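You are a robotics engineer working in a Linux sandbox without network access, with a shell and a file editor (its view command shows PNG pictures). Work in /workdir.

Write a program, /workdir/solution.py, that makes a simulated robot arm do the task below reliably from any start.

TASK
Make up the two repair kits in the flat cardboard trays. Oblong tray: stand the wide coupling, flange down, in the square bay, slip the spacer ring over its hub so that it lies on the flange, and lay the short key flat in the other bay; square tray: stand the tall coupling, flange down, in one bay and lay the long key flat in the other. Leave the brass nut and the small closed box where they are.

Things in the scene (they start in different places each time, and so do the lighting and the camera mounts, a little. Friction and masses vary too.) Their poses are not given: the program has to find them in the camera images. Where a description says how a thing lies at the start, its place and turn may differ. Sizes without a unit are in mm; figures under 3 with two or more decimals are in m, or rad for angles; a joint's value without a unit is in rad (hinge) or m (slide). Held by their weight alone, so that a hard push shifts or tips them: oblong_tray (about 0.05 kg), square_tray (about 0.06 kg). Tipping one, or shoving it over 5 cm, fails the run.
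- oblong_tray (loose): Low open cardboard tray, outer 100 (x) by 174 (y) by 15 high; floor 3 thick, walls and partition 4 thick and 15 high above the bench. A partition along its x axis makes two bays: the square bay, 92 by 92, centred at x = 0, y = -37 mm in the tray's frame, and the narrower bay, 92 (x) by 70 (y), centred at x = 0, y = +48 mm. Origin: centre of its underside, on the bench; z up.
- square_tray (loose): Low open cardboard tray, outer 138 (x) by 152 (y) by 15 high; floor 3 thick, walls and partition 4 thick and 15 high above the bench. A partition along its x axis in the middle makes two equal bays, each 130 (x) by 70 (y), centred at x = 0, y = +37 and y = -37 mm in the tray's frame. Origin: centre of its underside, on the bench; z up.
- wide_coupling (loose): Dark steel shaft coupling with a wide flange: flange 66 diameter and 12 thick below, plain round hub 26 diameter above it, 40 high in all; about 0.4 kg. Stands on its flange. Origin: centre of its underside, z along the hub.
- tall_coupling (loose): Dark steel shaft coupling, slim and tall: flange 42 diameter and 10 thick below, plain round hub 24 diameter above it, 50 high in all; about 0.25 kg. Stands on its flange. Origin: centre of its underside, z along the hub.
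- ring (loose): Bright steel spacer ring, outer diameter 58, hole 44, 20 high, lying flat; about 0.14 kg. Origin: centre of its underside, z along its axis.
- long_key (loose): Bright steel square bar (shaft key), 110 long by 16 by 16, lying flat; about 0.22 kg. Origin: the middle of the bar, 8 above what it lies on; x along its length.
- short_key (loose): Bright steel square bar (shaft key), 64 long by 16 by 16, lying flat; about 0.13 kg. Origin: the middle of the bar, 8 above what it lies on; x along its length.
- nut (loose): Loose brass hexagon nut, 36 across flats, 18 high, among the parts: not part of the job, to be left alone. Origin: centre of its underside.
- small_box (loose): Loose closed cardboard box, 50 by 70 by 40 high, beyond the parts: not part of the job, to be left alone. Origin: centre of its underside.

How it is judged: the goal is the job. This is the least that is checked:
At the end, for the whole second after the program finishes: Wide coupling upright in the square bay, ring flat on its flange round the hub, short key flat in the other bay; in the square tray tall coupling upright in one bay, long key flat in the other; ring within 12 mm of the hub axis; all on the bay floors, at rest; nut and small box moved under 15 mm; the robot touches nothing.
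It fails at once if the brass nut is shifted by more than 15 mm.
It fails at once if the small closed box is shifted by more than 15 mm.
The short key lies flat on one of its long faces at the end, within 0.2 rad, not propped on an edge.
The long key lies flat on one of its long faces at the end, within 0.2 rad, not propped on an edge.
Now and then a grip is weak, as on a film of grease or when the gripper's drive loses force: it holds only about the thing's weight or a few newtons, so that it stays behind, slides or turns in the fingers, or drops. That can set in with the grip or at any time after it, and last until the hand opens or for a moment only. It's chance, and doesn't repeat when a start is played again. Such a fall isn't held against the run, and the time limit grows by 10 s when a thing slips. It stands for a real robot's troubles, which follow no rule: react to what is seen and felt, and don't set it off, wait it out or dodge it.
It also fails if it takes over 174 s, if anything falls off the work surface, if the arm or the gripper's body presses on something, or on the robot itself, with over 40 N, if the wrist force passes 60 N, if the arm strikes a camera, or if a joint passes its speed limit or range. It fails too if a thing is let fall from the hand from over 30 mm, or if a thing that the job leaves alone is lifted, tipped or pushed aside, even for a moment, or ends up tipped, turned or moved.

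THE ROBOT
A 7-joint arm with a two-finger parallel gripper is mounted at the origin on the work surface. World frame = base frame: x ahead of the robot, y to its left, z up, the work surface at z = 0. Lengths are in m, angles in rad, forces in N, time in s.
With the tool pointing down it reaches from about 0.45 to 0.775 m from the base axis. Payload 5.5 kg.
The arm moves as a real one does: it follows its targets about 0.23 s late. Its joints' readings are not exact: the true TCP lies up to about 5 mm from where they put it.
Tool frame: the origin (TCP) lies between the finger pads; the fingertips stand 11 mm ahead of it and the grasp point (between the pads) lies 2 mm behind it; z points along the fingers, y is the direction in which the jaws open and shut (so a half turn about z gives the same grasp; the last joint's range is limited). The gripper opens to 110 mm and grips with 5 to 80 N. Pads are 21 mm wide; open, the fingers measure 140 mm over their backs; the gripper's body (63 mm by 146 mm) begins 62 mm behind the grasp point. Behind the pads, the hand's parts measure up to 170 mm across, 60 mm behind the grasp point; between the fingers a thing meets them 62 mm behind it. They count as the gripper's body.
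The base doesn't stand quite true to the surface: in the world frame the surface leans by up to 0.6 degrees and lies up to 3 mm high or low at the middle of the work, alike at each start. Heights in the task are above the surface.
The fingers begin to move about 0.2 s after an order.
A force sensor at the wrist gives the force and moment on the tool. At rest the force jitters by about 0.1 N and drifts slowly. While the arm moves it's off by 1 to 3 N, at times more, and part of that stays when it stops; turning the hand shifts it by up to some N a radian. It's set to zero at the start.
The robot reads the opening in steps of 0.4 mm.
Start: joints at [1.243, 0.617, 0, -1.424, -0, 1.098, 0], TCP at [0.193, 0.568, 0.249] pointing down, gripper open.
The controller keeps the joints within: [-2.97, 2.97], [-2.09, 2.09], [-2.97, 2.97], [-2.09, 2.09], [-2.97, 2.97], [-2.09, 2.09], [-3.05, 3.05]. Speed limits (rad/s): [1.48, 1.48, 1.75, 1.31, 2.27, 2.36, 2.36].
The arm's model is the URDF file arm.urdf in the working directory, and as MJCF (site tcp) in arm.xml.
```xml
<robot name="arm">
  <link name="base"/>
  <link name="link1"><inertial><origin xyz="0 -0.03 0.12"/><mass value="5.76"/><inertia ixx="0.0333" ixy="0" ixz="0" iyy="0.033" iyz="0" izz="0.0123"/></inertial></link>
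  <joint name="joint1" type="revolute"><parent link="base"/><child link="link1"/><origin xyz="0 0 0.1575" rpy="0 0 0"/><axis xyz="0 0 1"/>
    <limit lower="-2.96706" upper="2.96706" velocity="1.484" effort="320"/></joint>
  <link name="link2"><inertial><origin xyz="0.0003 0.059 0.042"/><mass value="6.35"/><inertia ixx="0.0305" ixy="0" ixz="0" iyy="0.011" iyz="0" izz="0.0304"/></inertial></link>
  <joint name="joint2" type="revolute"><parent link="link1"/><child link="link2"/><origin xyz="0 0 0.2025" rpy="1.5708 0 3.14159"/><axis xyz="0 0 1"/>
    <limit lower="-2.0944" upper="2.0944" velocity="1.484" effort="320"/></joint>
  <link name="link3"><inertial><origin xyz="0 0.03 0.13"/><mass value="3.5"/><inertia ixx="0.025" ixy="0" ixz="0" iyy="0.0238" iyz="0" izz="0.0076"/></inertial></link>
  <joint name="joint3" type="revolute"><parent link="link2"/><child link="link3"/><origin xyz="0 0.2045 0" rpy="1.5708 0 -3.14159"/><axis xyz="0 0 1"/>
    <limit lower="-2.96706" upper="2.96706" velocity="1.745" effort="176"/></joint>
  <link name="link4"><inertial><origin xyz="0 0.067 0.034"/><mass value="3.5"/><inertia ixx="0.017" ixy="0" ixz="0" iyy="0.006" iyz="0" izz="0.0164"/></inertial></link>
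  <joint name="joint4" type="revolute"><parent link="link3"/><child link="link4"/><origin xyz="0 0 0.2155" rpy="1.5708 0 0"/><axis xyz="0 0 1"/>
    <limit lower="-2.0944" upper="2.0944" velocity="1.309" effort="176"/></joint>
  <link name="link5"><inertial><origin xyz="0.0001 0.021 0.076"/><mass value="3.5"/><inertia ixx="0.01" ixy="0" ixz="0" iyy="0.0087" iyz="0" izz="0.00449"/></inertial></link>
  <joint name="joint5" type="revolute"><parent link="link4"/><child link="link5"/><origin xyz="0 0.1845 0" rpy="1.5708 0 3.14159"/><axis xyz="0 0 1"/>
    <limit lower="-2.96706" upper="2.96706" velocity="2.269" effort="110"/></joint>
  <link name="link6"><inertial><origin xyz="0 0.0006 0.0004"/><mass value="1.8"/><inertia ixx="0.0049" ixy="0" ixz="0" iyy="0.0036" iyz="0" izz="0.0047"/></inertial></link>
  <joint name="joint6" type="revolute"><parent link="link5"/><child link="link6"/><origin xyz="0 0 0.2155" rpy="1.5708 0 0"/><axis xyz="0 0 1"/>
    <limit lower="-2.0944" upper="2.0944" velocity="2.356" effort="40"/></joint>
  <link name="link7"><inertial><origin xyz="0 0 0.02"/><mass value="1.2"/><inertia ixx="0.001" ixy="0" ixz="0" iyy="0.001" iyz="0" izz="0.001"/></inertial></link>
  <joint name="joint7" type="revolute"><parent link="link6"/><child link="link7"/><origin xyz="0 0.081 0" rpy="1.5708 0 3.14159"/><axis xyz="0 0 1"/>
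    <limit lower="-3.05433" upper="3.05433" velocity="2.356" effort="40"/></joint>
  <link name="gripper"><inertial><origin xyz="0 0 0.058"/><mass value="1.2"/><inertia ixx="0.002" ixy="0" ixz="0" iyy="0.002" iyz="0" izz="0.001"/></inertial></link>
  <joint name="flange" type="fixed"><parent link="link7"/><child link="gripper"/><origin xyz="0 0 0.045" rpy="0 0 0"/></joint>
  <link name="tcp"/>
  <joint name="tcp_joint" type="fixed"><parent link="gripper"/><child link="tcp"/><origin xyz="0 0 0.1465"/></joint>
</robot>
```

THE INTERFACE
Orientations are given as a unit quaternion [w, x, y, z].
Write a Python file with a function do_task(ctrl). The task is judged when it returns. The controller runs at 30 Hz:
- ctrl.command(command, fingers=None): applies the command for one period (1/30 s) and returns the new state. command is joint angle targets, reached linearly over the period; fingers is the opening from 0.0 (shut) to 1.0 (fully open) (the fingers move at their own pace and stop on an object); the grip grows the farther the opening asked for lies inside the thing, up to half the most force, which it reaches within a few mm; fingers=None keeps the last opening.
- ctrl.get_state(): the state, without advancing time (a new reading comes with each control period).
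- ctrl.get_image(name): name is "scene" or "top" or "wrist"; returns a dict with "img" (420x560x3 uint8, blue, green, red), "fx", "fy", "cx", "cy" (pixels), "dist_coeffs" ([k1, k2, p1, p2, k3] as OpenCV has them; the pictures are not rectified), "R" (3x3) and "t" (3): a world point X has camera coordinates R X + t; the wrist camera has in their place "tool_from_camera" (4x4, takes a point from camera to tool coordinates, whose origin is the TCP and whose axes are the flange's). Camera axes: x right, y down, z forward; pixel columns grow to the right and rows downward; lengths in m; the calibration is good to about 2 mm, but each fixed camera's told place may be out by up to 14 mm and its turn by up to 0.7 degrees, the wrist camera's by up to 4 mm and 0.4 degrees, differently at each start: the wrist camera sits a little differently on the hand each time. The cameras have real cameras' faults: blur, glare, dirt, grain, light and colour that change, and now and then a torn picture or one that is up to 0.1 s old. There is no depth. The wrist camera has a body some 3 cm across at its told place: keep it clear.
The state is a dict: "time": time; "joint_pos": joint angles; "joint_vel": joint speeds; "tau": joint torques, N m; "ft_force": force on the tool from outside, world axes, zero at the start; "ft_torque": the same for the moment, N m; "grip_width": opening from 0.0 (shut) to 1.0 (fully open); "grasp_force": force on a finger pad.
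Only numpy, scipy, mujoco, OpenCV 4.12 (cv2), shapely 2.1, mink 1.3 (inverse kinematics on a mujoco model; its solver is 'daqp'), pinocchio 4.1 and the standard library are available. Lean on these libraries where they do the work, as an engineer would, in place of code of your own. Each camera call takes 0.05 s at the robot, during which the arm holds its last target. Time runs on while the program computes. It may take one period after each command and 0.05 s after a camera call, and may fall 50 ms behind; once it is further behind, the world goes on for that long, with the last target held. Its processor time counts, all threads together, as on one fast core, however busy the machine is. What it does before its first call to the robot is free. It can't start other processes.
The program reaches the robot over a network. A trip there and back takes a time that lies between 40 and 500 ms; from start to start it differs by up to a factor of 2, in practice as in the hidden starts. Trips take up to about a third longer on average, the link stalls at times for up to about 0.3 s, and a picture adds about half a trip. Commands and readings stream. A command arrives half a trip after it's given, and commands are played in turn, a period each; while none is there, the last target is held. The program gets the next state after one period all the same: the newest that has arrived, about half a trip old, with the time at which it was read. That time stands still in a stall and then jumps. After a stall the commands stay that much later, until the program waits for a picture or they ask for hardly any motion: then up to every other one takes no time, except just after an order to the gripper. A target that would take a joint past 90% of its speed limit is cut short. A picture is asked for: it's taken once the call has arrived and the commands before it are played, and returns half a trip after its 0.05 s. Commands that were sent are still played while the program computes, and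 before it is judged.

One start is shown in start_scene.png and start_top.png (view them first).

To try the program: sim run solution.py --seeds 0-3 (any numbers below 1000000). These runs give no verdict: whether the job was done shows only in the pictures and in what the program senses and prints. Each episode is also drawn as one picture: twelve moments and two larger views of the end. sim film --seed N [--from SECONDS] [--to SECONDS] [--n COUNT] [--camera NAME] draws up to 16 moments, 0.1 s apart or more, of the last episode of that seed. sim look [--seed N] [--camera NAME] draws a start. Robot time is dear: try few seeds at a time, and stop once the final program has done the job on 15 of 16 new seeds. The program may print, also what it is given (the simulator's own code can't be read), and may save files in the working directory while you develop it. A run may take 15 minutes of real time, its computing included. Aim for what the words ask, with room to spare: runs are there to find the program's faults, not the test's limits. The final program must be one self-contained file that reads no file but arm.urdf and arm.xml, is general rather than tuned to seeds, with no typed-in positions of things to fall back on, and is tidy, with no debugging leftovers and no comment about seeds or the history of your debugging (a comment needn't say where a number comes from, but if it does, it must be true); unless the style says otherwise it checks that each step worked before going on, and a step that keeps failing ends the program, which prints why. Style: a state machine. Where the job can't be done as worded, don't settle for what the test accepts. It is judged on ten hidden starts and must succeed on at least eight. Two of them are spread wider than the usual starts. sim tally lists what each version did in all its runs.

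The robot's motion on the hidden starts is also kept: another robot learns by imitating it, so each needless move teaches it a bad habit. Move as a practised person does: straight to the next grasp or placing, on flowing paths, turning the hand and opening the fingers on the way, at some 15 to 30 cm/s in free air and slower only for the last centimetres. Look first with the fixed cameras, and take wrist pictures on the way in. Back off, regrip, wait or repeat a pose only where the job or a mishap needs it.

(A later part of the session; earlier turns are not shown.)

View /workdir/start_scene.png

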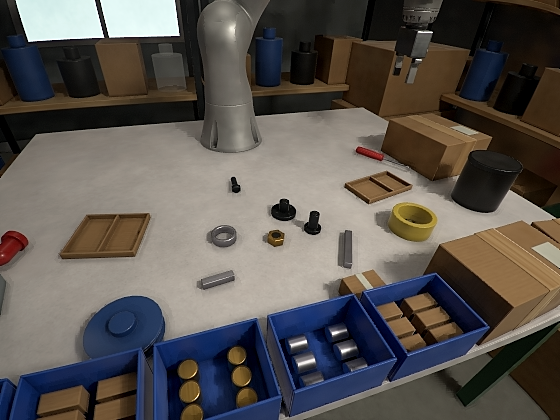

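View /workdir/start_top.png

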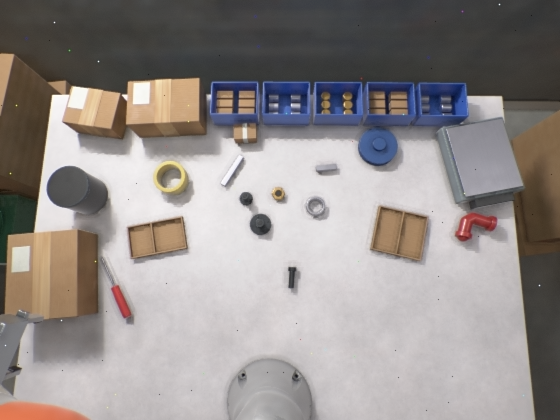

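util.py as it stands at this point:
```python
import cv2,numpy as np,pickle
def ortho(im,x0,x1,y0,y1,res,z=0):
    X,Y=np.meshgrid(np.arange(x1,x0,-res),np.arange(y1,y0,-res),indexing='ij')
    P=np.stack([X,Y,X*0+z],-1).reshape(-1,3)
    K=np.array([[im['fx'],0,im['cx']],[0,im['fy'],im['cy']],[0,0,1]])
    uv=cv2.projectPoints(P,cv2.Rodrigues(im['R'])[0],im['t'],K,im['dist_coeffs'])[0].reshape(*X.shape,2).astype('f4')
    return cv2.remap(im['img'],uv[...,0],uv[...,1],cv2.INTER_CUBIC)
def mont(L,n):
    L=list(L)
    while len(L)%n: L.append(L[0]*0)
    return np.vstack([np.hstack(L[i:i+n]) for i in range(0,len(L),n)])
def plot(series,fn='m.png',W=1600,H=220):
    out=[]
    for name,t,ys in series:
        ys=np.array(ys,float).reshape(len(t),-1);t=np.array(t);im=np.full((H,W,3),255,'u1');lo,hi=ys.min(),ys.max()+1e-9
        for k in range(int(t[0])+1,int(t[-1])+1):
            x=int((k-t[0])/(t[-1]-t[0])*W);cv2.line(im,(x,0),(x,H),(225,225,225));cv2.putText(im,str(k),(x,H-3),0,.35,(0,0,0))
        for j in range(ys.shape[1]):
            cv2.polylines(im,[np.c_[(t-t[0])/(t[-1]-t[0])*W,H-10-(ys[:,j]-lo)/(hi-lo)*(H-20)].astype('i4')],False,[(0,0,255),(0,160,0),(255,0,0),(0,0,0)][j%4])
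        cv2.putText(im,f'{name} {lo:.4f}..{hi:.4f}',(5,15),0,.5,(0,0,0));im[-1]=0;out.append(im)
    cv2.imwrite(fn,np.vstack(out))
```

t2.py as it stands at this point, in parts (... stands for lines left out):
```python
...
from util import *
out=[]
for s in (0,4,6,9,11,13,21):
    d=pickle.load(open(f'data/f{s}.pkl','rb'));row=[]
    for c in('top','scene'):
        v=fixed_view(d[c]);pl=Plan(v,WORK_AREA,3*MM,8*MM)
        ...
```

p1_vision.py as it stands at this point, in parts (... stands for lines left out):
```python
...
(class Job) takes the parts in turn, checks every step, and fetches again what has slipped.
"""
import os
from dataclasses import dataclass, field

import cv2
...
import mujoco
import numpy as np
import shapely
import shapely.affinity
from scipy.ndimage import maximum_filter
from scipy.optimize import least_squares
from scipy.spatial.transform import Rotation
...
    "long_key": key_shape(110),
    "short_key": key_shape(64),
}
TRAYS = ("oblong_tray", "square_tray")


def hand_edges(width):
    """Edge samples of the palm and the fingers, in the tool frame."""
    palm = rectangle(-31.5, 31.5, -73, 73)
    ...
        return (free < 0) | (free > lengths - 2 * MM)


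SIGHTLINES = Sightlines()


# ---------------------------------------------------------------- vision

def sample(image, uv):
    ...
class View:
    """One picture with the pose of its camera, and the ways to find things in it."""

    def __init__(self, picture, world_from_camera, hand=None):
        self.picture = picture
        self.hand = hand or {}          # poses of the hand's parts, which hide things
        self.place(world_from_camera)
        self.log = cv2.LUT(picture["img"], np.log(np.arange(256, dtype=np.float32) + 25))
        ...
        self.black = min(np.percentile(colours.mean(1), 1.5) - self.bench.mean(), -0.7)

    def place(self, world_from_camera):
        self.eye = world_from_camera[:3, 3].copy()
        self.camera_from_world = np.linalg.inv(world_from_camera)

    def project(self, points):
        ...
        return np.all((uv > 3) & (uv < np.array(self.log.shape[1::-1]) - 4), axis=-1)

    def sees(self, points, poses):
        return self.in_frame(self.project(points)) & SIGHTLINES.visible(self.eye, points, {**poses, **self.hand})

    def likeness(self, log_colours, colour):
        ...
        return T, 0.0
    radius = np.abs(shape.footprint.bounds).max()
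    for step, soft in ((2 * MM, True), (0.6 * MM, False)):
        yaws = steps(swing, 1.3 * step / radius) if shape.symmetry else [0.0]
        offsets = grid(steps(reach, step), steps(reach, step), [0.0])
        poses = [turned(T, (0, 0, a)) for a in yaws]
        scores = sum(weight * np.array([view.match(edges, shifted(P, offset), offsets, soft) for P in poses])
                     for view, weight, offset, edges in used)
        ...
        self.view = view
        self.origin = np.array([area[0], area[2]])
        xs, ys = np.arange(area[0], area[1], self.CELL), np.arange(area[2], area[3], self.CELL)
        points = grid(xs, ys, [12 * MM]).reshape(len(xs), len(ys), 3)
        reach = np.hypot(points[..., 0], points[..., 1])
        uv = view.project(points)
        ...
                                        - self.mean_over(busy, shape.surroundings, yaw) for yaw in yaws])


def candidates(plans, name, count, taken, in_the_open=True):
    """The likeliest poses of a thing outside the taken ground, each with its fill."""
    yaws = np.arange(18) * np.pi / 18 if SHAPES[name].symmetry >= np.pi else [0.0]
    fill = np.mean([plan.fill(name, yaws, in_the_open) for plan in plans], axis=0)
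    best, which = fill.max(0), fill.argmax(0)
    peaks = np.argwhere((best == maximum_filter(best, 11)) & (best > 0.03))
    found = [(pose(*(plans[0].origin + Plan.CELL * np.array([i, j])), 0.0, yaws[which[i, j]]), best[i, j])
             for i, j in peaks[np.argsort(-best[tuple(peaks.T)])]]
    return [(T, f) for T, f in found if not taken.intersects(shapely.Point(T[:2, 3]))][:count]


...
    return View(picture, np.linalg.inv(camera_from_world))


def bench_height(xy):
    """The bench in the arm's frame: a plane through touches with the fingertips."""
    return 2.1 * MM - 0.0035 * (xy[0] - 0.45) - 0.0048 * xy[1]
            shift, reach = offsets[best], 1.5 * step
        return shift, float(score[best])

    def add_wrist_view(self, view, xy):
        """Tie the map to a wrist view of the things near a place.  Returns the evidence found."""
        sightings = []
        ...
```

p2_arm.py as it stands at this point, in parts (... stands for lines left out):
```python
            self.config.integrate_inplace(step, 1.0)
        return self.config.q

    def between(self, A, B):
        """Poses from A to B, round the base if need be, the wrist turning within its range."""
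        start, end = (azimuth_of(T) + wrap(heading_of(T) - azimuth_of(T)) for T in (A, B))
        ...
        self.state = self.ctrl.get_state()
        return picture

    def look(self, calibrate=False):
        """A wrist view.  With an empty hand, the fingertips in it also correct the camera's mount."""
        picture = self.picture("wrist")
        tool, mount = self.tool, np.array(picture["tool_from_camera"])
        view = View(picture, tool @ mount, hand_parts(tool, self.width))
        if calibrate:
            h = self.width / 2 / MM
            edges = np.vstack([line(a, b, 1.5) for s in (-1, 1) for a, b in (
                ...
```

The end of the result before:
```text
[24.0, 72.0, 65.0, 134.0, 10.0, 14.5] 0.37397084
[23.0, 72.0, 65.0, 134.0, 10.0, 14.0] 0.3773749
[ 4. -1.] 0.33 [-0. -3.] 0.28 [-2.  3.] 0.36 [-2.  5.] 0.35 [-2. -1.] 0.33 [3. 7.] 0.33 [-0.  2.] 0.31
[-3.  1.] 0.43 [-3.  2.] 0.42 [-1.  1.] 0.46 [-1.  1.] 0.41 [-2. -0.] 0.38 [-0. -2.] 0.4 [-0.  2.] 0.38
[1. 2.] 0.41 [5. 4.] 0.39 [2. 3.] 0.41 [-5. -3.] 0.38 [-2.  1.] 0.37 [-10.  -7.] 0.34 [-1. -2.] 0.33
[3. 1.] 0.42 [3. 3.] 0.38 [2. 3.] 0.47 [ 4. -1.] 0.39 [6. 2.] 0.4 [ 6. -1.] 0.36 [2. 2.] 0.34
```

```bash
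cd /workdir; python - <<'E'
from util import *
import glob
def cmp(a,b):
    a,b=[cv2.GaussianBlur(cv2.cvtColor(x,cv2.COLOR_BGR2GRAY).astype('f4'),(0,0),1) for x in(a,b)]
    return max(np.abs(cv2.phaseCorrelate(a[r:r+40].copy(),b[r:r+40].copy())[0]).max() for r in range(120,380,40))
print([round(cmp(d['top']['img'],d['top2']['img']),1) for d in (pickle.load(open(f'data/f{s}.pkl','rb')) for s in range(24))])
# row discontinuities in every saved picture
R=[]
for f in glob.glob('data/e_*.pkl')+glob.glob('data/f[0-9]*.pkl'):
    d=pickle.load(open(f,'rb'));P=d[1] if isinstance(d,tuple) else [dict(v,name=k) for k,v in d.items()]
    for i,p in enumerate(P):
        g=p['img'].astype('f4').mean(2)[:300 if p['name']=='wrist' else 420];e=np.abs(np.diff(g,axis=0)).mean(1);r=e[1:-1]/(np.maximum(e[:-2],e[2:])+.2);R.append((r.max(),f,i,p['name'],r.argmax(),p['img']))
R.sort(key=lambda r:-r[0]);print(len(R),[r[:5] for r in R[:8]]);cv2.imwrite('m.png',mont([r[5] for r in R[:3]],3))
E
python - <<'E'
s=open('/workdir/p1_vision.py').read()
a=s.index('def hand_edges');b=s.index('# ---------------------------------------------------------------- vision')
s=s[:a]+'''PARTS = tuple(name for name in SHAPES if name not in TRAYS + ("nut",))


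def footprint(name, T):
    """The ground a thing covers."""
    corners = shapely.get_coordinates(SHAPES[name].footprint)
    points = np.vstack([np.c_[corners, np.zeros(len(corners))], SHAPES[name].surface])
    return shapely.multipoints(apply(T, points)[:, :2]).convex_hull


def hand_edges(width):
    """Edge samples of the palm, as measured in pictures, and the fingers, in the tool frame."""
    palm = rectangle(-23.5, 23.5, -72, 72)
    edges = [loop(palm, -65, 8), loop(palm, -134, 8, 0.5)] + [line((*c, -65), (*c, -134), 8) for c in palm]
    for s in (-1, 1):
        finger = rectangle(-10, 10, s * width / MM / 2, s * (width / MM / 2 + 14))
        edges += [loop(finger, 11, 4, 2.0)] + [line((*c, 11), (*c, -45), 6) for c in finger]
    return np.vstack(edges)


def hand_parts(tool, width):
    offset = (width + FINGER_THICKNESS) / 2
    return {"palm": tool, "left": tool @ pose(y=offset), "right": tool @ pose(y=-offset)}


class Solids:
    """A MuJoCo scene of the things and the robot, for lines of sight, clearances and rest poses."""
    ROBOT = {
        "palm": box_geom(-23.5, 23.5, -72, 72, -134, -65),
        "left": box_geom(-10.5, 10.5, -7.5, 7.5, -64, 11),
        "right": box_geom(-10.5, 10.5, -7.5, 7.5, -64, 11),
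        "body": box_geom(-32, 32, -85, 85, -150, -62) + box_geom(-92, -52, -30, 10, -145, -105),
        "link3": cylinder_geom(85, -250, 290),
        "link5": cylinder_geom(80, -250, 290),
        "link7": cylinder_geom(60, -150, 45),
    }

    def __init__(self):
        bodies = {**{name: shape.geoms for name, shape in SHAPES.items()}, **self.ROBOT}
        self.model = self.build("".join('<body name="%s" mocap="true">%s</body>' % b for b in bodies.items()))
        self.data = mujoco.MjData(self.model)

    @staticmethod
    def build(bodies):
        return mujoco.MjModel.from_xml_string("<mujoco><worldbody>%s</worldbody></mujoco>" % bodies)

    def arrange(self, poses):
        self.data.mocap_pos[:] = (0, 0, -10)
        for name, T in poses.items():
            i = self.model.body(name).mocapid[0]
            self.data.mocap_pos[i] = T[:3, 3]
            mujoco.mju_mat2Quat(self.data.mocap_quat[i], T[:3, :3].ravel())
        mujoco.mj_kinematics(self.model, self.data)

    def geoms(self, name):
        body = self.model.body(name)
        return range(body.geomadr[0], body.geomadr[0] + body.geomnum[0])

    def visible(self, eye, points, poses):
        self.arrange(poses)
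        rays = points - eye
        lengths = np.linalg.norm(rays, axis=1)
        hit = np.zeros(1, np.int32)
        free = np.array([mujoco.mj_ray(self.model, self.data, eye, ray, None, 1, -1, hit)
                         for ray in rays / lengths[:, None]])
        return (free < 0) | (free > lengths - 2 * MM)

    def clearance(self, tool, opening, poses, enough):
        """The hand's distance from the things (tray floors aside), up to enough."""
        hand = hand_parts(tool, opening)
        hand["body"] = hand.pop("palm")
        self.arrange({**poses, **hand})
        near = [name for name, T in poses.items() if np.linalg.norm((T - tool)[:2, 3]) < 0.22]
        return min([mujoco.mj_geomDistance(self.model, self.data, a, b, enough, None)
                    for part in hand for a in self.geoms(part)
                    for name in near for b in self.geoms(name)[name in TRAYS:]], default=enough)

    def rest_poses(self, name, starts, others):
        """Where a thing comes to rest, lowered from each start pose onto the bench and the others."""
        fixed = "".join('<body pos="%f %f %f" xyaxes="%f %f %f %f %f %f">%s</body>'
                        % (*T[:3, 3], *T[:3, 0], *T[:3, 1], SHAPES[n].geoms) for n, T in others.items())
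        model = self.build('<geom type="plane" size="2 2 1"/>%s<body><freejoint/>%s</body>'
                           % (fixed, SHAPES[name].geoms))
        model.opt.integrator = mujoco.mjtIntegrator.mjINT_IMPLICITFAST
        model.dof_damping[:] = model.body_mass[-1] * np.repeat([40, 0.01], 3)
        data = mujoco.MjData(model)
        for T in starts:
            mujoco.mj_resetData(model, data)
            data.qpos[:3] = T[:3, 3]
            mujoco.mju_mat2Quat(data.qpos[3:], T[:3, :3].ravel())
            mujoco.mj_forward(model, data)
            while data.ncon:
                data.qpos[2] += 2 * MM
                mujoco.mj_forward(model, data)
            mujoco.mj_step(model, data, 200)
            rest = pose(*data.qpos[:3])
            rest[:3, :3] = data.xmat[-1].reshape(3, 3)
            yield right_side_up(name, rest)


def right_side_up(name, T):
    """The same pose of a key or the ring, but with the face that is lowest as its underside."""
    if SHAPES[name].colour != "steel":
        return T
    middle = pose(z=SHAPES[name].height / 2)
    rolls = np.arange(4) * np.pi / 2 if SHAPES[name].symmetry else (0.0, np.pi)
    return max((T @ turned(middle, (a, 0, 0)) @ np.linalg.inv(middle) for a in rolls), key=lambda P: P[2, 2])


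SOLIDS = Solids()


'''+s[b:]
s=s.replace('"square_tray")\n\n\nPARTS','"square_tray")\nPARTS').replace("SIGHTLINES","SOLIDS").replace("import shapely.affinity\n","import shapely.affinity\n")
s=s.replace("def __init__(self, picture, world_from_camera, hand=None):","def __init__(self, picture, world_from_camera, hidden_by=None):").replace("self.hand = hand or {}          # poses of the hand's parts, which hide things","self.hidden_by = hidden_by or {}    # poses of the robot's parts and what it holds").replace("**self.hand}","**self.hidden_by}")
s=s.replace('''        self.eye = world_from_camera[:3, 3].copy()
''','''        self.world_from_camera, self.eye = world_from_camera, world_from_camera[:3, 3].copy()
''')
s=s.replace("if shape.symmetry else [0.0]\n        offsets = grid(steps(reach, step), steps(reach, step), [0.0])\n        poses","if shape.symmetry or tilt_of(T) > 0.2 else [0.0]\n        offsets = grid(steps(reach, step), steps(reach, step), [0.0])\n        poses")
s=s.replace('''def wrap(''','''def tilt_of(T):
    """The angle between a frame's z axis and straight up."""
    return np.arccos(np.clip(T[2, 2], -1, 1))


def distance(A, B):
    """The sideways distance between two poses."""
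    return np.linalg.norm((A - B)[:2, 3])


def wrap(''')
s=s.replace("    return [(T, f) for T, f in found if not taken.intersects(shapely.Point(T[:2, 3]))][:count]","    found = [(T, f) for T, f in found if not taken.intersects(shapely.Point(T[:2, 3]))][:count]\n    return [(T, f) for T, f in found if f > 0.4 * found[0][1]]")
a=s.index('def bench_height')
open('/workdir/p1_vision.py','w').write(s[:a].rstrip()+'\n')
open('/workdir/p1b_bench.py','w').write('''

# ---------------------------------------------------------------- the map of the bench

def bench_height(xy):
    """The bench in the arm's frame: a plane through touches with the fingertips."""
    return 2.1 * MM - 0.0035 * (xy[0] - 0.45) - 0.0048 * xy[1]


def in_place(*views):
    return [(view, 1.0, np.zeros(3)) for view in views]


class Bench:
    """Where things are.

    The fixed cameras make a map, in the top camera's idea of the world with the bench at z = 0.
    Sightings with the wrist camera, and of the hand, tie the map to the frame the arm moves in.
    """

    def __init__(self, top, scene):
        self.top, self.scene = top, scene
        self.mapped = {}        # map poses of the things that fixed views show
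        self.put = {}           # arm-frame poses of the things put down since
        self.ties = []          # each a place, the offset from map to arm there, and its error
        self.ruled_out = []     # each a part and a map pose where it turned out not to be
        plans, taken, landmarks = [Plan(top)], shapely.Polygon(), []
        for name in SHAPES:
            rated = []
            for T, fill in candidates(plans, name, 3, taken):
                if len(plans) == 1:
                    T, first = fit(in_place(top), name, T, 10 * MM, 0.12)
                    U, second = fit(in_place(scene), name, T, 44 * MM, 0.03)
                    rated.append((fill * first * second, T, U))
                else:
                    T, score = fit(in_place(top, scene), name, T, 12 * MM, 0.15)
                    stray = distance(T, self.mapped["wide_coupling"])
                    rated.append((fill * score / (1 + (stray / 0.45) ** 4), T, T))
            if not rated:
                continue
            _, T, U = max(rated, key=lambda r: r[0])
            if name == "oblong_tray":
                if top.partition_evidence(T) + scene.partition_evidence(U) < 0:
                    T, U = turned(T, (0, 0, np.pi)), turned(U, (0, 0, np.pi))
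                T, U = (fit(in_place(v), name, P, 4 * MM, 0.03)[0] for v, P in ((top, T), (scene, U)))
            self.mapped[name] = T
            taken = taken | footprint(name, T).buffer(12 * MM)
            landmarks.append((T[:3, 3], U[:3, 3]))
            if name == "wide_coupling":
                self.align_scene(*np.array(landmarks).transpose(1, 0, 2))
                plans.append(Plan(scene))
        self.mapped_clutter = plans[0].clutter(taken.buffer(6 * MM))
        # Each view is kept with the names of the things that have not moved since.
        self.fixed_views = [(top, set(self.mapped)), (scene, set(self.mapped))]
        self.wrist_views = []

    def align_scene(self, true, seen):
        """Correct the scene camera's pose so that it sees points where the top camera does."""
        scene, lift = self.scene, np.array([0, 0, 10 * MM])
        told, pixels = scene.world_from_camera, scene.project(seen + lift)

        def residuals(x):
            scene.place(shifted(turned(told, x[:3]), x[3:]))
            return np.r_[(scene.project(true + lift) - pixels).ravel() / 0.4, x[:3] / 0.008, x[3:] / (12 * MM)]

        residuals(least_squares(residuals, np.zeros(6), x_scale=0.01).x)

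    def tie(self, xy):
        """The offset from the map to the arm's frame at a place, and its error (a Gaussian process)."""
        places = np.array([xy[:2]] + [t[0] for t in self.ties]) - (0.55, 0.0)
        apart = np.linalg.norm(places[:, None] - places, axis=2)
        K = (13 * MM) ** 2 + 0.01 ** 2 * places @ places.T + (2 * MM) ** 2 * np.exp(-(apart / 0.2) ** 2)
        gain = np.linalg.solve(K[1:, 1:] + np.diag([t[2] ** 2 for t in self.ties]), K[1:, 0])
        offset = gain @ np.reshape([t[1] for t in self.ties], (-1, 2))
        return np.r_[offset, bench_height(xy)], np.sqrt(K[0, 0] - gain @ K[1:, 0])

    def to_arm(self, T):
        return shifted(T, self.tie(T[:2, 3])[0])

    def to_map(self, T):
        return shifted(T, -self.tie(T[:2, 3])[0])

    def poses(self, without=()):
        """Arm-frame poses of the things."""
        poses = {**{name: self.to_arm(T) for name, T in self.mapped.items()}, **self.put}
        return {name: T for name, T in poses.items() if name not in without}

    def clutter(self, xy):
        return shapely.affinity.translate(self.mapped_clutter, *self.tie(xy)[0][:2])

    def moved(self, name, T=None):
        """Note that a thing has left its place, for the arm-frame pose T if it is known."""
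        self.mapped.pop(name, None)
        self.put.pop(name, None)
        if T is not None:
            self.put[name] = T
        for _, unmoved in self.fixed_views + self.wrist_views:
            unmoved.discard(name)

    def add_tie(self, place, evidence, sign, error_for):
        """Find the sideways shift with the most evidence, and take it as a correction of the tie."""
        offset, error = self.tie(place)
        shift, reach = np.zeros(3), min(3 * error + 3 * MM, 44 * MM)
        for step, soft in ((2 * MM, True), (0.5 * MM, False)):
            offsets = shift + grid(steps(reach, step), steps(reach, step), [0.0])
            scores = evidence(offsets, soft)
            best = np.argmax(scores - 0.01 * (offsets ** 2).sum(1) / (error + 2 * MM) ** 2)
            shift, reach = offsets[best], 1.5 * step
        if scores[best] > 0.15:
            surprise = max(0.0, np.linalg.norm(shift) - 2.5 * error)
            self.ties.append((place, (offset + sign * shift)[:2], np.hypot(error_for(scores[best]), surprise / 2)))
        return float(scores[best])

    def add_wrist_view(self, view, xy):
        """Tie the map to a wrist view of the things near a place.  Returns the evidence found."""
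        self.wrist_views.append((view, set(self.poses())))
        sightings = []
        for name, T in self.poses(without=self.put).items():
            weight = (2.0 if name in TRAYS else 1.0) / (1 + (np.linalg.norm(T[:2, 3] - xy) / 0.15) ** 2)
            edges, share = view.seen_edges(name, T, self.put) if weight > 0.2 else (None, 0.0)
            if share > 0.3:
                sightings.append((edges, T, weight * share))
        if not sightings:
            return 0.0
        place = np.average([T[:2, 3] for _, T, _ in sightings], axis=0, weights=[s[2] for s in sightings])
        return self.add_tie(
            place, lambda offsets, soft: sum(w * view.match(e, T, offsets, soft) for e, T, w in sightings),
            1, lambda score: 0.7 * MM + 0.8 * MM / score)

    def add_hand_view(self, picture, tool, width):
        """Tie the map to the hand as the scene camera sees it."""
        view, T = View(picture, self.scene.world_from_camera), self.to_map(tool)
        edges = hand_edges(width)
        edges = edges[view.sees(apply(T, edges[:, :3]), hand_parts(T, width))]
        if len(edges) > 30:
            self.add_tie(tool[:2, 3], lambda offsets, soft: view.match(edges, T, offsets, soft),
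                         -1, lambda score: 1.2 * MM / score)

    def locate(self, name, reach, swing=0.1):
        """Fit a thing in the views that still show it as it is, the newest counting most."""
        others = self.poses()
        T = others.pop(name)
        others = {n: P for n, P in others.items() if n in self.put and distance(P, T) < 0.1}
        wrist = [view for view, unmoved in self.wrist_views
                 if name in unmoved and np.linalg.norm(view.eye[:2] - T[:2, 3]) < 0.25][-3:]
        fixed = [view for view, unmoved in self.fixed_views if name in unmoved][-2:]
        return fit([(view, 2.0 if view is wrist[-1] else 0.7, np.zeros(3)) for view in wrist]
                   + [(view, 1.0, -self.tie(T[:2, 3])[0]) for view in fixed], name, T, reach, swing, others)

    def review(self, pictures, robot, lost):
        """Bring the map up to date from new top and scene pictures.

        lost gives the parts whose place is in doubt, each with the arm-frame pose it was last in.
        Returns the parts that could not be found.
        """
        robot = {name: self.to_map(T) for name, T in robot.items()}
        views = [View(p, old.world_from_camera, robot) for p, old in zip(pictures, (self.top, self.scene))]
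        sources = in_place(*views)
        poses = {name: self.to_map(T) for name, T in self.poses(without=lost).items()}
        doubtful = {name: self.to_map(T) for name, T in lost.items()}
        changed = {}
        for name, T in poses.items():
            others = {n: P for n, P in poses.items() if n != name and distance(P, T) < 0.15}
            U, score = fit(sources, name, T, 14 * MM, 0.12, others)
            if name in PARTS and score < 0.2:
                doubtful[name] = T
            elif score > 0.2 and footprint(name, U).hausdorff_distance(footprint(name, T)) > 5 * MM:
                if score > 1.3 * fit(sources, name, T, 2 * MM, 0.02, others)[1]:
                    changed[name] = U
        poses.update(changed)
        plans, missing = [Plan(view) for view in views] if doubtful else [], []
        for name, last in doubtful.items():
            before = poses.pop(name, None)
            T = self.search(name, last, before, plans, poses)
            if T is None:
                missing.append(name)
                continue
            poses[name] = T
            if T is not before:
                changed[name] = T
        for name, T in changed.items():
            self.moved(name)
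            self.mapped[name] = T
        self.fixed_views += [(view, set(poses)) for view in views]
        return missing

    def search(self, name, last, before, plans, others):
        """The map pose of a part last seen at last, however it now lies.  Keeps before unless bettered."""
        sources = in_place(*(plan.view for plan in plans))
        mates = {"ring": "wide_coupling", "wide_coupling": "ring"}
        taken = shapely.union_all(
            [footprint(n, T).buffer(3 * MM) for n, T in others.items() if n not in TRAYS and n != mates.get(name)]
            + [footprint(n, T).buffer(10 * MM) for n, T in self.ruled_out if n == name] + [self.mapped_clutter])
        best, best_rating = before, 0.1
        if before is not None:
            best_rating = max(0.1, 1.4 * self.rating(sources, name, before, 4 * MM, others)[1])
        for start in [T for T, _ in candidates(plans, name, 4, taken, last)] + [pose(*last[:2, 3], 0, yaw_of(last))]:
            near = {n: T for n, T in others.items() if distance(T, start) < 0.18}
            starts = [shifted(start, 9 * MM * np.array(d)) for d in ((0, 0), (1, 0), (-1, 0), (0, 1), (0, -1))]
            if SHAPES[name].colour == "dark":
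                on_side = turned(pose(z=0.04), (0, 1.8, 0)) @ pose(z=-SHAPES[name].height / 2)
                starts += [start @ pose(yaw=a) @ on_side for a in np.arange(8) * np.pi / 4]
            tried = []
            for T in SOLIDS.rest_poses(name, starts, near):
                if any(np.abs(T - P)[:3, 2].max() < 0.1 and abs(T - P)[2, 3] < 2 * MM for P in tried):
                    continue
                tried.append(T)
                T, rating = self.rating(sources, name, T, 14 * MM, near)
                rating *= (1 if tilt_of(T) < 0.1 else 0.93) / (1 + (distance(T, last) / 0.35) ** 2)
                if rating > best_rating and not taken.intersects(shapely.Point(T[:2, 3])):
                    best, best_rating = T, rating
        if best is before:
            return before
        return next(SOLIDS.rest_poses(name, [best], others)) if tilt_of(best) > 0.05 else best

    @staticmethod
    def rating(sources, name, T, reach, others):
        """A part fitted near T, and how well its edges and its colour are borne out."""
        T, score = fit(sources, name, T, reach, 0.4 if tilt_of(T) > 0.2 else 0.15, others)
        return T, score * (0.3 + 0.7 * max(view.colour_score(name, T, others) for view, _, _ in sources))
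''')
s=open('/workdir/p1_vision.py').read()
s=s.replace('''def candidates(plans, name, count, taken, in_the_open=True):
    """The likeliest poses of a thing outside the taken ground, each with its fill."""''','''def candidates(plans, name, count, taken, near=None):
    """The likeliest poses of a thing outside the taken ground, each with its fill.

    It lies in the open, unless a pose is given near which it went astray.
    """''').replace("plan.fill(name, yaws, in_the_open)","plan.fill(name, yaws, near is None)")
s=s.replace('''    best, which = fill.max(0), fill.argmax(0)
''','''    best, which = fill.max(0), fill.argmax(0)
    if near is not None:
        best = best / (1 + ((plans[0].points[..., :2] - near[:2, 3]) ** 2).sum(2) / 0.25 ** 2)
''').replace("        points = grid(xs, ys, [12 * MM])","        points = self.points = grid(xs, ys, [12 * MM])")
s=s.replace("pose(*(plans[0].origin + Plan.CELL * np.array([i, j])), 0.0,","pose(*plans[0].points[i, j, :2], 0.0,")
open('/workdir/p1_vision.py','w').write(s)
s=open('/workdir/p2_arm.py').read()
s=s.replace('''    def look(self, calibrate=False):
        """A wrist view.  With an empty hand, the fingertips in it also correct the camera's mount."""''','''    def solids(self):
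        """Poses of the robot's parts that can hide things from the fixed cameras."""
        parts = hand_parts(self.tool, self.width)
        return {**parts, **{link: self.config.get_transform_frame_to_world(link, "body").as_matrix()
                            for link in ("link3", "link5", "link7")}}

    def look(self, load):
        """A wrist view, with the load (name: pose in the tool frame) in hand.

        With an empty hand, the fingertips in the picture also correct the camera's mount.
        """''').replace("hand_parts(tool, self.width))\n        if calibrate:","{**hand_parts(tool, self.width + 2 * MM),\n                                            **{name: tool @ T for name, T in load.items()}})\n        if not load:")
s=s.replace('''    def between(''','''    def can_reach(self, T):
        joints = self.joints
        for step in self.between(self.target, T):
            joints = self.solve(step, joints, 1)
        return np.abs(self.tool_at(self.solve(T, joints, 6)) - T).max() < 0.01

    def between(''')
open('/workdir/p2_arm.py','w').write(s)
E
cat > /workdir/p3_job.py <<'E'


# ---------------------------------------------------------------- the job

FAST, CAREFUL, SLOW, CREEP = 0.28, 0.18, 0.06, 0.03     # tool speeds, m/s
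SQUEEZE = 6 * MM            # how far inside a part the fingers are sent for a firm grip
LIGHT_GRIP = 12.0           # N: carries a part, yet lets it slide if it meets the tray early
GRIP_STIFFNESS = 22 / MM    # N per m of squeeze
CLUTTER_HEIGHT = 60 * MM    # allowed for things that are not in the task's list
MAX_TRIES = 5


@dataclass
class Spec:
    """How a part is held and where it goes."""
    width: float            # across the jaws
    height: float           # of the TCP above the part's underside
    tray: str


SPECS = {
    "wide_coupling": Spec(26 * MM, 30 * MM, "oblong_tray"),
    "ring": Spec(58 * MM, 17.5 * MM, "oblong_tray"),
    "short_key": Spec(16 * MM, 16.5 * MM, "oblong_tray"),
    "tall_coupling": Spec(24 * MM, 34 * MM, "square_tray"),
    "long_key": Spec(16 * MM, 16.5 * MM, "square_tray"),
}


@dataclass
class Grasp:
    hold: np.ndarray        # the tool's pose in the part's frame
    opening: float


class Failure(Exception):
    """The job can't go on."""


def twist_of(tool):
    """How far the wrist is turned from its middle."""
    return wrap(heading_of(tool) - azimuth_of(tool))


def turning_cost(tool, previous):
    twist = twist_of(tool)
    return abs(twist - twist_of(previous)) + 0.2 * twist ** 2 + 20 * max(0.0, abs(twist) - 2.3)


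def backed_off(tool, length):
    return tool @ pose(z=-length)


class Job:
    """The state machine.  Each state is a method that returns the next state, or None at the end."""

    def __init__(self, ctrl):
        self.arm = Arm(ctrl)
        self.bench = None
        self.part = None            # the part being dealt with
        self.grasp = None
        self.grasp_at = None        # the part's pose when it is taken
        self.held_width = None
        self.release_opening = None
        self.key_side = 1           # the square tray's bay for the long key: +y or -y
        self.exit = []              # legs that take the hand clear before it travels on
        self.done = set()
        self.lost = {}              # parts whose place is in doubt, with their last known pose
        self.checked = False        # whether the fixed cameras have seen the bench as it is now
        self.hand_sightings = []
        self.tries = Counter()

    def run(self):
        state = self.survey
        try:
            while state:
                state = state()
            print("Both kits are made up.")
        except Failure as reason:
            print(f"Stopped: {reason}.")

    def retry(self, step, reason):
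        print(f"{step}: {reason}")
        self.tries[step] += 1
        if self.tries[step] >= MAX_TRIES:
            raise Failure(f"{step} failed {MAX_TRIES} times, last because {reason}")

    # ------------------------------------------------------------ states

    def survey(self):
        self.bench = Bench(fixed_view(self.arm.picture("top")), fixed_view(self.arm.picture("scene")))
        missing = [name for name in TRAYS + PARTS if name not in self.bench.mapped]
        if missing:
            self.retry("survey", f"the cameras don't show {', '.join(missing)}")
            return self.survey
        poses = self.bench.poses()
        self.key_side = np.sign(apply(np.linalg.inv(poses["square_tray"]), poses["long_key"][:3, 3])[1]) or 1
        return self.choose

    def choose(self):
        """Take next the nearest part that can be gripped; in each kit the coupling goes first."""
        poses, here = self.bench.poses(), self.arm.target
        todo = [name for name in PARTS if name not in self.done]
        if not todo:
            return None if self.checked else self.inspect
        ready = [name for name in todo if name != "ring" or "wide_coupling" in self.done]

        def effort(name):
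            in_a_tray = any(footprint(t, poses[t]).intersects(footprint(name, poses[name])) for t in TRAYS)
            waits = any(other.endswith("coupling") and other != name and SPECS[other].tray == SPECS[name].tray
                        for other in todo)
            return not in_a_tray, waits, distance(here, poses[name])

        for self.part in sorted(ready, key=effort):
            self.grasp = self.plan_grasp(poses[self.part], here)
            if self.grasp:
                return self.approach
        self.retry("choosing a grasp", f"there is no room for the fingers at {', '.join(ready)}")
        self.lost = {name: poses[name] for name in ready}
        return self.inspect

    def approach(self):
        """Travel to above the part, and fix its pose with a wrist picture on the way in."""
        arm, bench, name = self.arm, self.bench, self.part
        T = bench.poses()[name]
        tool = T @ self.grasp.hold
        first = not bench.ties
        above = backed_off(tool, 0.095 if first else 0.07)
        above = at_height(above, max(above[2, 3], 0.09))
        start = self.exit[-1][0] if self.exit else arm.target
        legs = self.exit + [(shifted(above, (0, 0, 15 * MM)), FAST), (above, SLOW)]
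        if first:       # stay high until clear of whatever stands near the start
            legs.insert(0, (at_height(list(arm.between(start, above))[5], start[2, 3]), FAST))
        arm.move(legs, self.grasp.opening + (20 * MM if first else 0), during=(0.35, 0.7))
        self.exit, self.checked = [], False
        self.sight(T, {})
        self.grasp_at, score = bench.locate(name, 12 * MM, 0.15)
        self.grasp = self.plan_grasp(self.grasp_at, arm.target)
        if score < 0.12 or not self.grasp:
            self.retry(name, "it is not to be seen there" if self.grasp else "there is no room for the fingers")
            self.lost[name] = T
            return self.inspect
        return self.grip

    def grip(self):
        arm, name, width = self.arm, self.part, SPECS[self.part].width
        tool = self.grasp_at @ self.grasp.hold
        lined_up = backed_off(tool, SHAPES[name].height - SPECS[name].height + TIP + 22 * MM)
        self.exit = [(backed_off(tool, 0.07), CAREFUL)]
        if not arm.move([(lined_up, CAREFUL), (backed_off(tool, 10 * MM), CAREFUL), (tool, SLOW)],
                        self.grasp.opening, during=(0.0, 0.3), stop=self.force_guard(12.0)):
            self.retry(name, "the fingers struck something")
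            self.lost[name] = self.grasp_at
            return self.inspect
        arm.wait(0.1)
        arm.set_fingers(width - SQUEEZE, 7)
        arm.wait(1.0, until=lambda: arm.state["grasp_force"] > 25 or arm.width < width - 0.7 * SQUEEZE)
        self.held_width = arm.width
        if abs(arm.width - width) > 3.5 * MM:
            self.retry(name, f"the fingers closed to {arm.width / MM:.0f} mm, not {width / MM:.0f} mm")
            if arm.width < width:
                self.bench.ruled_out.append((name, self.bench.to_map(self.grasp_at)))
            self.let_go(self.grasp.opening)
            self.lost[name] = self.grasp_at
            return self.inspect
        self.bench.moved(name)
        return self.carry

    def carry(self):
        """Lift the part, take it over its place, and look at the tray on the way in."""
        arm, hold = self.arm, self.grasp.hold
        goal = self.plan_placing(arm.target)
        height = self.height_to_clear(self.grasp_at, goal) + 25 * MM
        above = at_height(goal, height) @ hold
        lifted = at_height(arm.target, max(above[2, 3], arm.target[2, 3] + 30 * MM) + 5 * MM)
        legs = [(lifted, CAREFUL), (shifted(above, (0, 0, 10 * MM)), FAST), (above, SLOW)]
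        self.exit = []
        if not arm.move(legs, stop=self.slipped_out):
            return self.recover
        arm.tick(opening=self.held_width)
        self.sight(goal, {self.part: np.linalg.inv(hold)})
        return self.set_down

    def set_down(self):
        """Lower the part with a light grip, so that the stiff arm can't press it hard on the tray."""
        arm, name, spec = self.arm, self.part, SPECS[self.part]
        goal = self.plan_placing(arm.target, measure=True)
        arm.tick()
        if arm.state["grasp_force"] < 3:
            arm.tick(opening=spec.width - SQUEEZE)
            if arm.wait(0.7, until=self.slipped_out):
                return self.recover
            arm.tick(opening=self.held_width)
        elif arm.state["grasp_force"] < 25:
            arm.tick(opening=arm.opening + (arm.state["grasp_force"] - LIGHT_GRIP) / GRIP_STIFFNESS)
        tool = shifted(goal, (0, 0, 0.5 * MM)) @ self.grasp.hold
        rim = 28 * MM if name == "ring" else WALL - FLOOR      # of the hub or the walls, above the goal
        lined_up = shifted(tool, (0, 0, min(rim + 18 * MM, (arm.target - tool)[2, 3] - 3 * MM)))
        pressed, struck = self.force_guard(6.0), self.force_guard(40.0)
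        early = []

        def watch():
            if pressed() or arm.state["grasp_force"] < 2:
                early.append((arm.tool - tool)[2, 3])
            return struck()

        clear = arm.move([(lined_up, CAREFUL), (shifted(tool, (0, 0, 8 * MM)), 0.12), (tool, CREEP)], stop=watch)
        if not clear:
            arm.move([(shifted(arm.tool, (0, 0, 1 * MM)), SLOW)])
        arm.wait(0.1, until=watch)
        self.let_go(self.release_opening, watch)
        top = goal[2, 3] + SHAPES["wide_coupling" if name == "ring" else name].height
        self.exit = [(backed_off(tool, max(0.09, top + 0.05) - tool[2, 3]), FAST)]
        if max(early, default=0.0) > 5 * MM or not clear:
            self.retry(name, "it slipped or met something on the way down")
            self.lost[name] = goal
            return self.inspect
        self.bench.moved(name, goal)
        self.done.add(name)
        return self.choose

    def recover(self):
        """The part has left the fingers: take it again where it stayed, or go and look for it."""
        arm, name = self.arm, self.part
        last = arm.tool @ np.linalg.inv(self.grasp.hold)
        stayed = distance(last, self.grasp_at) < 8 * MM and (last - self.grasp_at)[2, 3] < 40 * MM
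        self.retry(name, "it stayed behind" if stayed else "it fell from the fingers")
        arm.set_fingers(self.grasp.opening, 2)
        if stayed and tilt_of(self.grasp_at) < 0.05:
            self.bench.moved(name, self.grasp_at)
            self.exit = [(at_height(arm.target, max(arm.target[2, 3], 0.085)), CAREFUL)]
            return self.approach
        self.lost[name] = last
        self.exit = [(at_height(arm.target, max(arm.target[2, 3], 0.1)), CAREFUL)]
        return self.inspect

    def inspect(self):
        """Draw back out of the fixed cameras' way, and see which parts are in their places."""
        arm, bench = self.arm, self.bench
        poses = bench.poses()
        azimuth = np.mean([azimuth_of(poses[tray]) for tray in TRAYS])
        if self.lost:
            spot = np.mean([azimuth_of(T) for T in self.lost.values()])
            azimuth = spot + (0.6 if spot < azimuth else -0.6)
        aside = hand_down(0.5 * np.cos(azimuth), 0.5 * np.sin(azimuth), 0.17, azimuth + twist_of(arm.target))
        if self.exit or np.linalg.norm((aside - arm.target)[:3, 3]) > 0.02:
            arm.move(self.exit + [(aside, FAST)])
        self.exit = []
        missing = bench.review([arm.picture("top"), arm.picture("scene")], arm.solids(), self.lost)
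        self.lost = {name: self.lost.get(name, poses.get(name)) for name in missing}
        if missing:
            self.retry("inspection", f"the cameras don't show {', '.join(missing)}")
            return self.inspect
        poses = bench.poses()
        for name in self.done - {name for name in PARTS if self.is_in_place(name, poses)}:
            self.retry(name, "it is not in its place")
        self.done = {name for name in PARTS if self.is_in_place(name, poses)}
        self.checked = True
        return self.choose

    # ------------------------------------------------------------ sensing

    def sight(self, T, load):
        """Take a wrist picture of the place T; where it tells little, sight the hand as well."""
        arm, bench = self.arm, self.bench
        arm.wait(0.1)
        view = arm.look(load)
        if not bench.ties:
            self.sight_hand()
        evidence = bench.add_wrist_view(view, T[:2, 3])
        if evidence < 0.5 and all(distance(arm.tool, seen) > 0.15 for seen in self.hand_sightings):
            self.sight_hand()

    def sight_hand(self):
        picture = self.arm.picture("scene")
        self.bench.add_hand_view(picture, self.arm.tool, self.arm.width)
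        self.hand_sightings.append(self.arm.tool)

    def force_guard(self, limit):
        """A test for the tool being pushed up by more than limit since now."""
        resting = self.arm.state["ft_force"][2]
        return lambda: self.arm.state["ft_force"][2] - resting > limit

    def slipped_out(self):
        return self.arm.width < self.held_width - 0.55 * SQUEEZE

    def let_go(self, opening, watch=None):
        arm = self.arm
        arm.set_fingers(opening, 3)
        if not arm.wait(2.0, until=lambda: (watch and watch() and False) or arm.width > opening - 5 * MM):
            raise Failure("the fingers don't open")

    # ------------------------------------------------------------ planning

    def bay(self, name, poses):
        """The pose of the middle of a part's bay floor, and the bay's half sizes."""
        y, half = {"wide_coupling": (-37, (46, 46)), "short_key": (48, (46, 35)),
                   "tall_coupling": (-37 * self.key_side, (65, 35)), "long_key": (37 * self.key_side, (65, 35))}[name]
        return poses[SPECS[name].tray] @ pose(y=y * MM, z=FLOOR), np.array(half) * MM

    def seat(self, name, poses):
        """Where a part belongs."""
        return poses["wide_coupling"] @ pose(z=12 * MM) if name == "ring" else self.bay(name, poses)[0]

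    def is_in_place(self, name, poses):
        T = np.linalg.inv(self.seat(name, poses)) @ poses[name]
        if tilt_of(T) > 0.1 or abs(T[2, 3]) > 4 * MM:
            return False
        if name == "ring":
            return np.hypot(*T[:2, 3]) < 11 * MM and self.is_in_place("wide_coupling", poses)
        half = self.bay(name, poses)[1] + 2 * MM
        return shapely.box(*-half, *half).contains(footprint(name, T))

    def room(self, tool, opening, poses, clutter):
        """The hand's clearance from things, clutter and the bench, up to 12 mm; 0 if it has none."""
        corners = apply(tool, grid([-PAD_WIDTH / 2, PAD_WIDTH / 2],
                                   np.array([-1, 1]) * (opening / 2 + FINGER_THICKNESS), [TIP]))
        body = apply(tool, grid([-32 * MM, 32 * MM], [-85 * MM, 85 * MM], [-62 * MM]))
        ground = bench_height(tool[:2, 3])
        on_tray = any(footprint(t, poses[t]).contains(shapely.Point(tool[:2, 3])) for t in TRAYS)
        if corners[:, 2].min() < ground + FLOOR * on_tray + 3 * MM or body[:, 2].min() < ground + 10 * MM:
            return 0.0
        low = np.vstack([corners, body[body[:, 2] < ground + CLUTTER_HEIGHT]])
        from_clutter = np.nan_to_num(clutter.distance(shapely.multipoints(low[:, :2]).convex_hull), nan=1.0)
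        return min(SOLIDS.clearance(tool, opening, poses, 12 * MM), from_clutter + 3 * MM)

    def pick_best(self, options, poses):
        """Of (cost, tool, opening, result) options, the result that best weighs cost against room."""
        best, best_cost = None, np.inf
        clutter = self.bench.clutter(options[0][1][:2, 3]) if options else None
        for cost, tool, opening, result in sorted(options, key=lambda option: option[0]):
            if cost >= best_cost:
                break
            room = self.room(tool, opening, poses, clutter)
            cost += 4 * (1 - room / (12 * MM)) ** 2
            upright = tool[2, 2] < -0.99
            if room > 1.5 * MM and cost < best_cost and (upright or self.arm.can_reach(tool)):
                best, best_cost = result, cost
        return best

    def plan_grasp(self, T, previous):
        """The grasp on the part at T that has room for the fingers and turns the wrist least."""
        name, spec = self.part, SPECS[self.part]
        poses = self.bench.poses(without=[name])
        if SHAPES[name].symmetry:
            reach = SHAPES[name].footprint.bounds[2] - 15 * MM
            holds = [(abs(x) / (12 * MM), hand_down(x, 0, spec.height, a))
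                     for x in steps(reach, 8 * MM) for a in (0, np.pi)]
        elif tilt_of(T) < 0.7:
            keep = azimuth_of(T) + twist_of(previous) - yaw_of(T)
            holds = [(0.0, hand_down(0, 0, spec.height, keep + a)) for a in np.arange(24) * np.pi / 12]
        else:       # on its side: jaws level, the hand leaning half the way that it has to be turned
            up = np.arctan2(T[2, 1], T[2, 0])
            holds = [(abs(lean - tilt_of(T) / 2), pose(yaw=up) @ turned(pose(z=spec.height), (0, lean, 0))
                      @ hand_down(0, 0, 0, a) @ pose(z=-back))
                     for lean in tilt_of(T) * np.array([0.35, 0.42, 0.5, 0.58, 0.65])
                     for a in (0, np.pi) for back in (0, 4 * MM)]
        options = []
        for cost, hold in holds:
            tool = T @ hold
            cost += turning_cost(tool, previous)
            if SHAPES[name].symmetry:
                cost += 0.7 * min(turning_cost(self.seat(name, poses) @ pose(yaw=a) @ hold, tool) for a in (0, np.pi))
            options += [(cost + extra, tool, spec.width + 2 * gap, Grasp(hold, spec.width + 2 * gap))
                        for gap, extra in ((11 * MM, 0.0), (8 * MM, 0.4), (5 * MM, 1.5))]
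        return self.pick_best(options, poses)

    def plan_placing(self, previous, measure=False):
        """The held part's goal pose, turned so that the fingers have room and the wrist turns least."""
        name, spec, hold = self.part, SPECS[self.part], self.grasp.hold
        poses = self.bench.poses()
        if measure:
            base = "wide_coupling" if name == "ring" else spec.tray
            T, score = self.bench.locate(base, 6 * MM, 0.03)
            if score > 0.25:
                poses[base] = T
        seat = self.seat(name, poses)
        turns = (0, np.pi)
        if not SHAPES[name].symmetry:
            keep = azimuth_of(seat) + twist_of(previous) - heading_of(seat @ hold)
            turns = keep + np.arange(24) * np.pi / 12
        self.release_opening = spec.width + 14 * MM
        goals = [seat @ pose(yaw=a) for a in turns]
        options = [(turning_cost(T @ hold, previous), T @ hold, spec.width, T) for T in goals]
        poses.pop("wide_coupling" if name == "ring" else name, None)
        goal = self.pick_best(options, poses)
        if goal is None:
            raise Failure(f"there is no room to put {name} in its place")
        return goal

    def height_to_clear(self, start, goal):
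        """The height of the tallest thing along the held part's way."""
        path = [start[:2, 3]] + [T[:2, 3] for T in self.arm.between(start @ self.grasp.hold, goal @ self.grasp.hold)]
        radius = max(np.abs(SHAPES[self.part].footprint.bounds).max(), SPECS[self.part].width / 2 + FINGER_THICKNESS)
        lane = shapely.LineString(path).buffer(radius + 15 * MM)
        tops = [T[2, 3] + SHAPES[name].height for name, T in self.bench.poses().items()
                if lane.intersects(footprint(name, T))]
        return max(tops + [CLUTTER_HEIGHT if lane.intersects(self.bench.clutter(start[:2, 3])) else 22 * MM])


def do_task(ctrl):
    Job(ctrl).run()
E
cd /workdir; sed -i 's/^from dataclasses import dataclass, field/from collections import Counter\nfrom dataclasses import dataclass/' p1_vision.py
cat > dev_tail.py <<'E'

import pickle,traceback,time as _t
np.set_printoptions(suppress=True,precision=1,linewidth=200)
class Rec:
    def __init__(s,c): s.c=c;s.log=[];s.pics=[]
    def get_state(s): return s.c.get_state()
    def command(s,q,f=None):
        st=s.c.command(q,f);s.log.append(dict(st,q=np.array(q),f=f));return st
    def get_image(s,n):
        p=s.c.get_image(n);s.pics.append(dict(p,name=n,s=s.c.get_state(),i=len(s.log)));return p
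EV=[];OUT=[]
def _wrap(cls,name,show):
    f=getattr(cls,name)
    def g(self,*a,**k):
        r=f(self,*a,**k);show(self,r,a);return r
    g.__name__=name;setattr(cls,name,g)
def _st(n):
    def show(j,r,a):
        EV.append((n,j.part,len(REC.log),len(REC.pics),j.bench.poses(),j.grasp,j.grasp_at))
        if n=='grip':OUT.append('w%.1f f%.0f o%.0f tw%.1f'%((j.held_width or 0)*1e3,j.arm.state['grasp_force'],j.grasp.opening*1e3,twist_of(j.arm.tool)))
        if n=='set_down':
            L=REC.log[EV[-2][2]:];OUT.append('grip%.0f Fz%.0f'%(L[len(L)//2]['grasp_force'],max(l['ft_force'][2] for l in L)))
        if n in('set_down','inspect','survey','recover'):print('%5.1f %s %s'%(j.arm.state['time'],n,j.part),' '.join(OUT));OUT.clear()
    return show
for n in('survey','approach','grip','carry','set_down','recover','inspect'):_wrap(Job,n,_st(n))
_wrap(Bench,'add_wrist_view',lambda b,r,a:OUT.append('reg%.2f%s'%(r,b.tie(a[1])[0][:2]*1e3)))
_wrap(Bench,'locate',lambda b,r,a:OUT.append('loc%.2f%s'%(r[1],(r[0]-b.poses()[a[0]])[:2,3]*1e3)))
def _rv(b,r,a):
    P=b.poses();S=in_place(*[v for v,_ in b.fixed_views[-2:]]);M={n:b.to_map(T) for n,T in P.items()}
    for n in PARTS:
        if n in P:
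            U,s=fit(S,n,M[n],.01,.1,{k:T for k,T in M.items() if k!=n});ref=SPECS[n].tray
            try: d=(np.linalg.inv(JOB.seat(n,M))@U)[:3,3]*1e3
            except KeyError: d=None
            OUT.append('%s %.2f%s%s'%(n[:4],s,d,' tilt%.2f'%tilt_of(U) if tilt_of(U)>.02 else ''))
_wrap(Bench,'review',_rv)
def do_task(ctrl):
    global REC,JOB
    REC=Rec(ctrl);JOB=Job(REC)
    try: JOB.run()
    except Exception: print(traceback.format_exc()[-900:])
    finally:
        tag=int(abs(REC.pics[0]['t'][0])*1e7);print('tag',tag)
        pickle.dump((REC.log,REC.pics,[e[:5]+(e[5] and e[5].hold,e[6]) for e in EV]),open(f'data/r_{tag}.pkl','wb'))
E
cat > build.sh <<'E'
cat p1_vision.py p1b_bench.py p2_arm.py p3_job.py > solution.py; cat solution.py dev_tail.py > dev.py
E
sh build.sh; sim run dev.py --seeds 0
```

View /workdir/m.png

```text
[np.float64(0.0), np.float64(0.0), np.float64(0.1), np.float64(0.0), np.float64(0.0), np.float64(0.0), np.float64(0.1), np.float64(0.0), np.float64(0.0), np.float64(0.0), np.float64(0.0), np.float64(0.1), np.float64(0.0), np.float64(0.1), np.float64(0.1), np.float64(0.0), np.float64(0.1), np.float64(0.0), np.float64(0.0), np.float64(0.0), np.float64(0.0), np.float64(0.0), np.float64(0.0), np.float64(0.0)]
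176 [(np.float32(2.490154), 'data/f15.pkl', 1, 'scene', np.int64(207)), (np.float32(2.4703536), 'data/f13.pkl', 1, 'scene', np.int64(193)), (np.float32(2.4602773), 'data/f19.pkl', 0, 'top', np.int64(129)), (np.float32(2.4548202), 'data/e_638177.pkl', 1, 'scene', np.int64(200)), (np.float32(2.4548202), 'data/f4.pkl', 1, 'scene', np.int64(200)), (np.float32(2.4447672), 'data/f19.pkl', 2, 'top2', np.int64(129)), (np.float32(2.3122227), 'data/e_417286.pkl', 1, 'scene', np.int64(238)), (np.float32(2.3122227), 'data/f2.pkl', 1, 'scene', np.int64(238))]
seed 0: ran (26.0 s, 0.98 s of it while the program computed)
  peaks (forces smoothed over 0.04 s; joint_speed as a share of its limit): {'wrist_N': 6.0, 'joint_speed': 0.59}
  printed:
      0.4 survey None 
      9.9 set_down wide_coupling reg1.22[-6.  -3.3] loc0.40[-1.2  0. ] w25.3 f40 o48 tw-0.0 reg1.05[-7.8 -0.9] loc0.53[-0.6  0.6] grip11 Fz0
     17.8 set_down tall_coupling reg0.52[-6.6 -0.8] loc0.38[0.2 0.6] w23.1 f40 o46 tw-0.0 reg0.99[-6.6 -8. ] loc0.48[ 0.  -0.6] grip10 Fz0
    Stopped: there is no room to put short_key in its place.
    tag 298571
seed 0 drawn, picture: /workdir/pics/film_36_0.png
1 run
```

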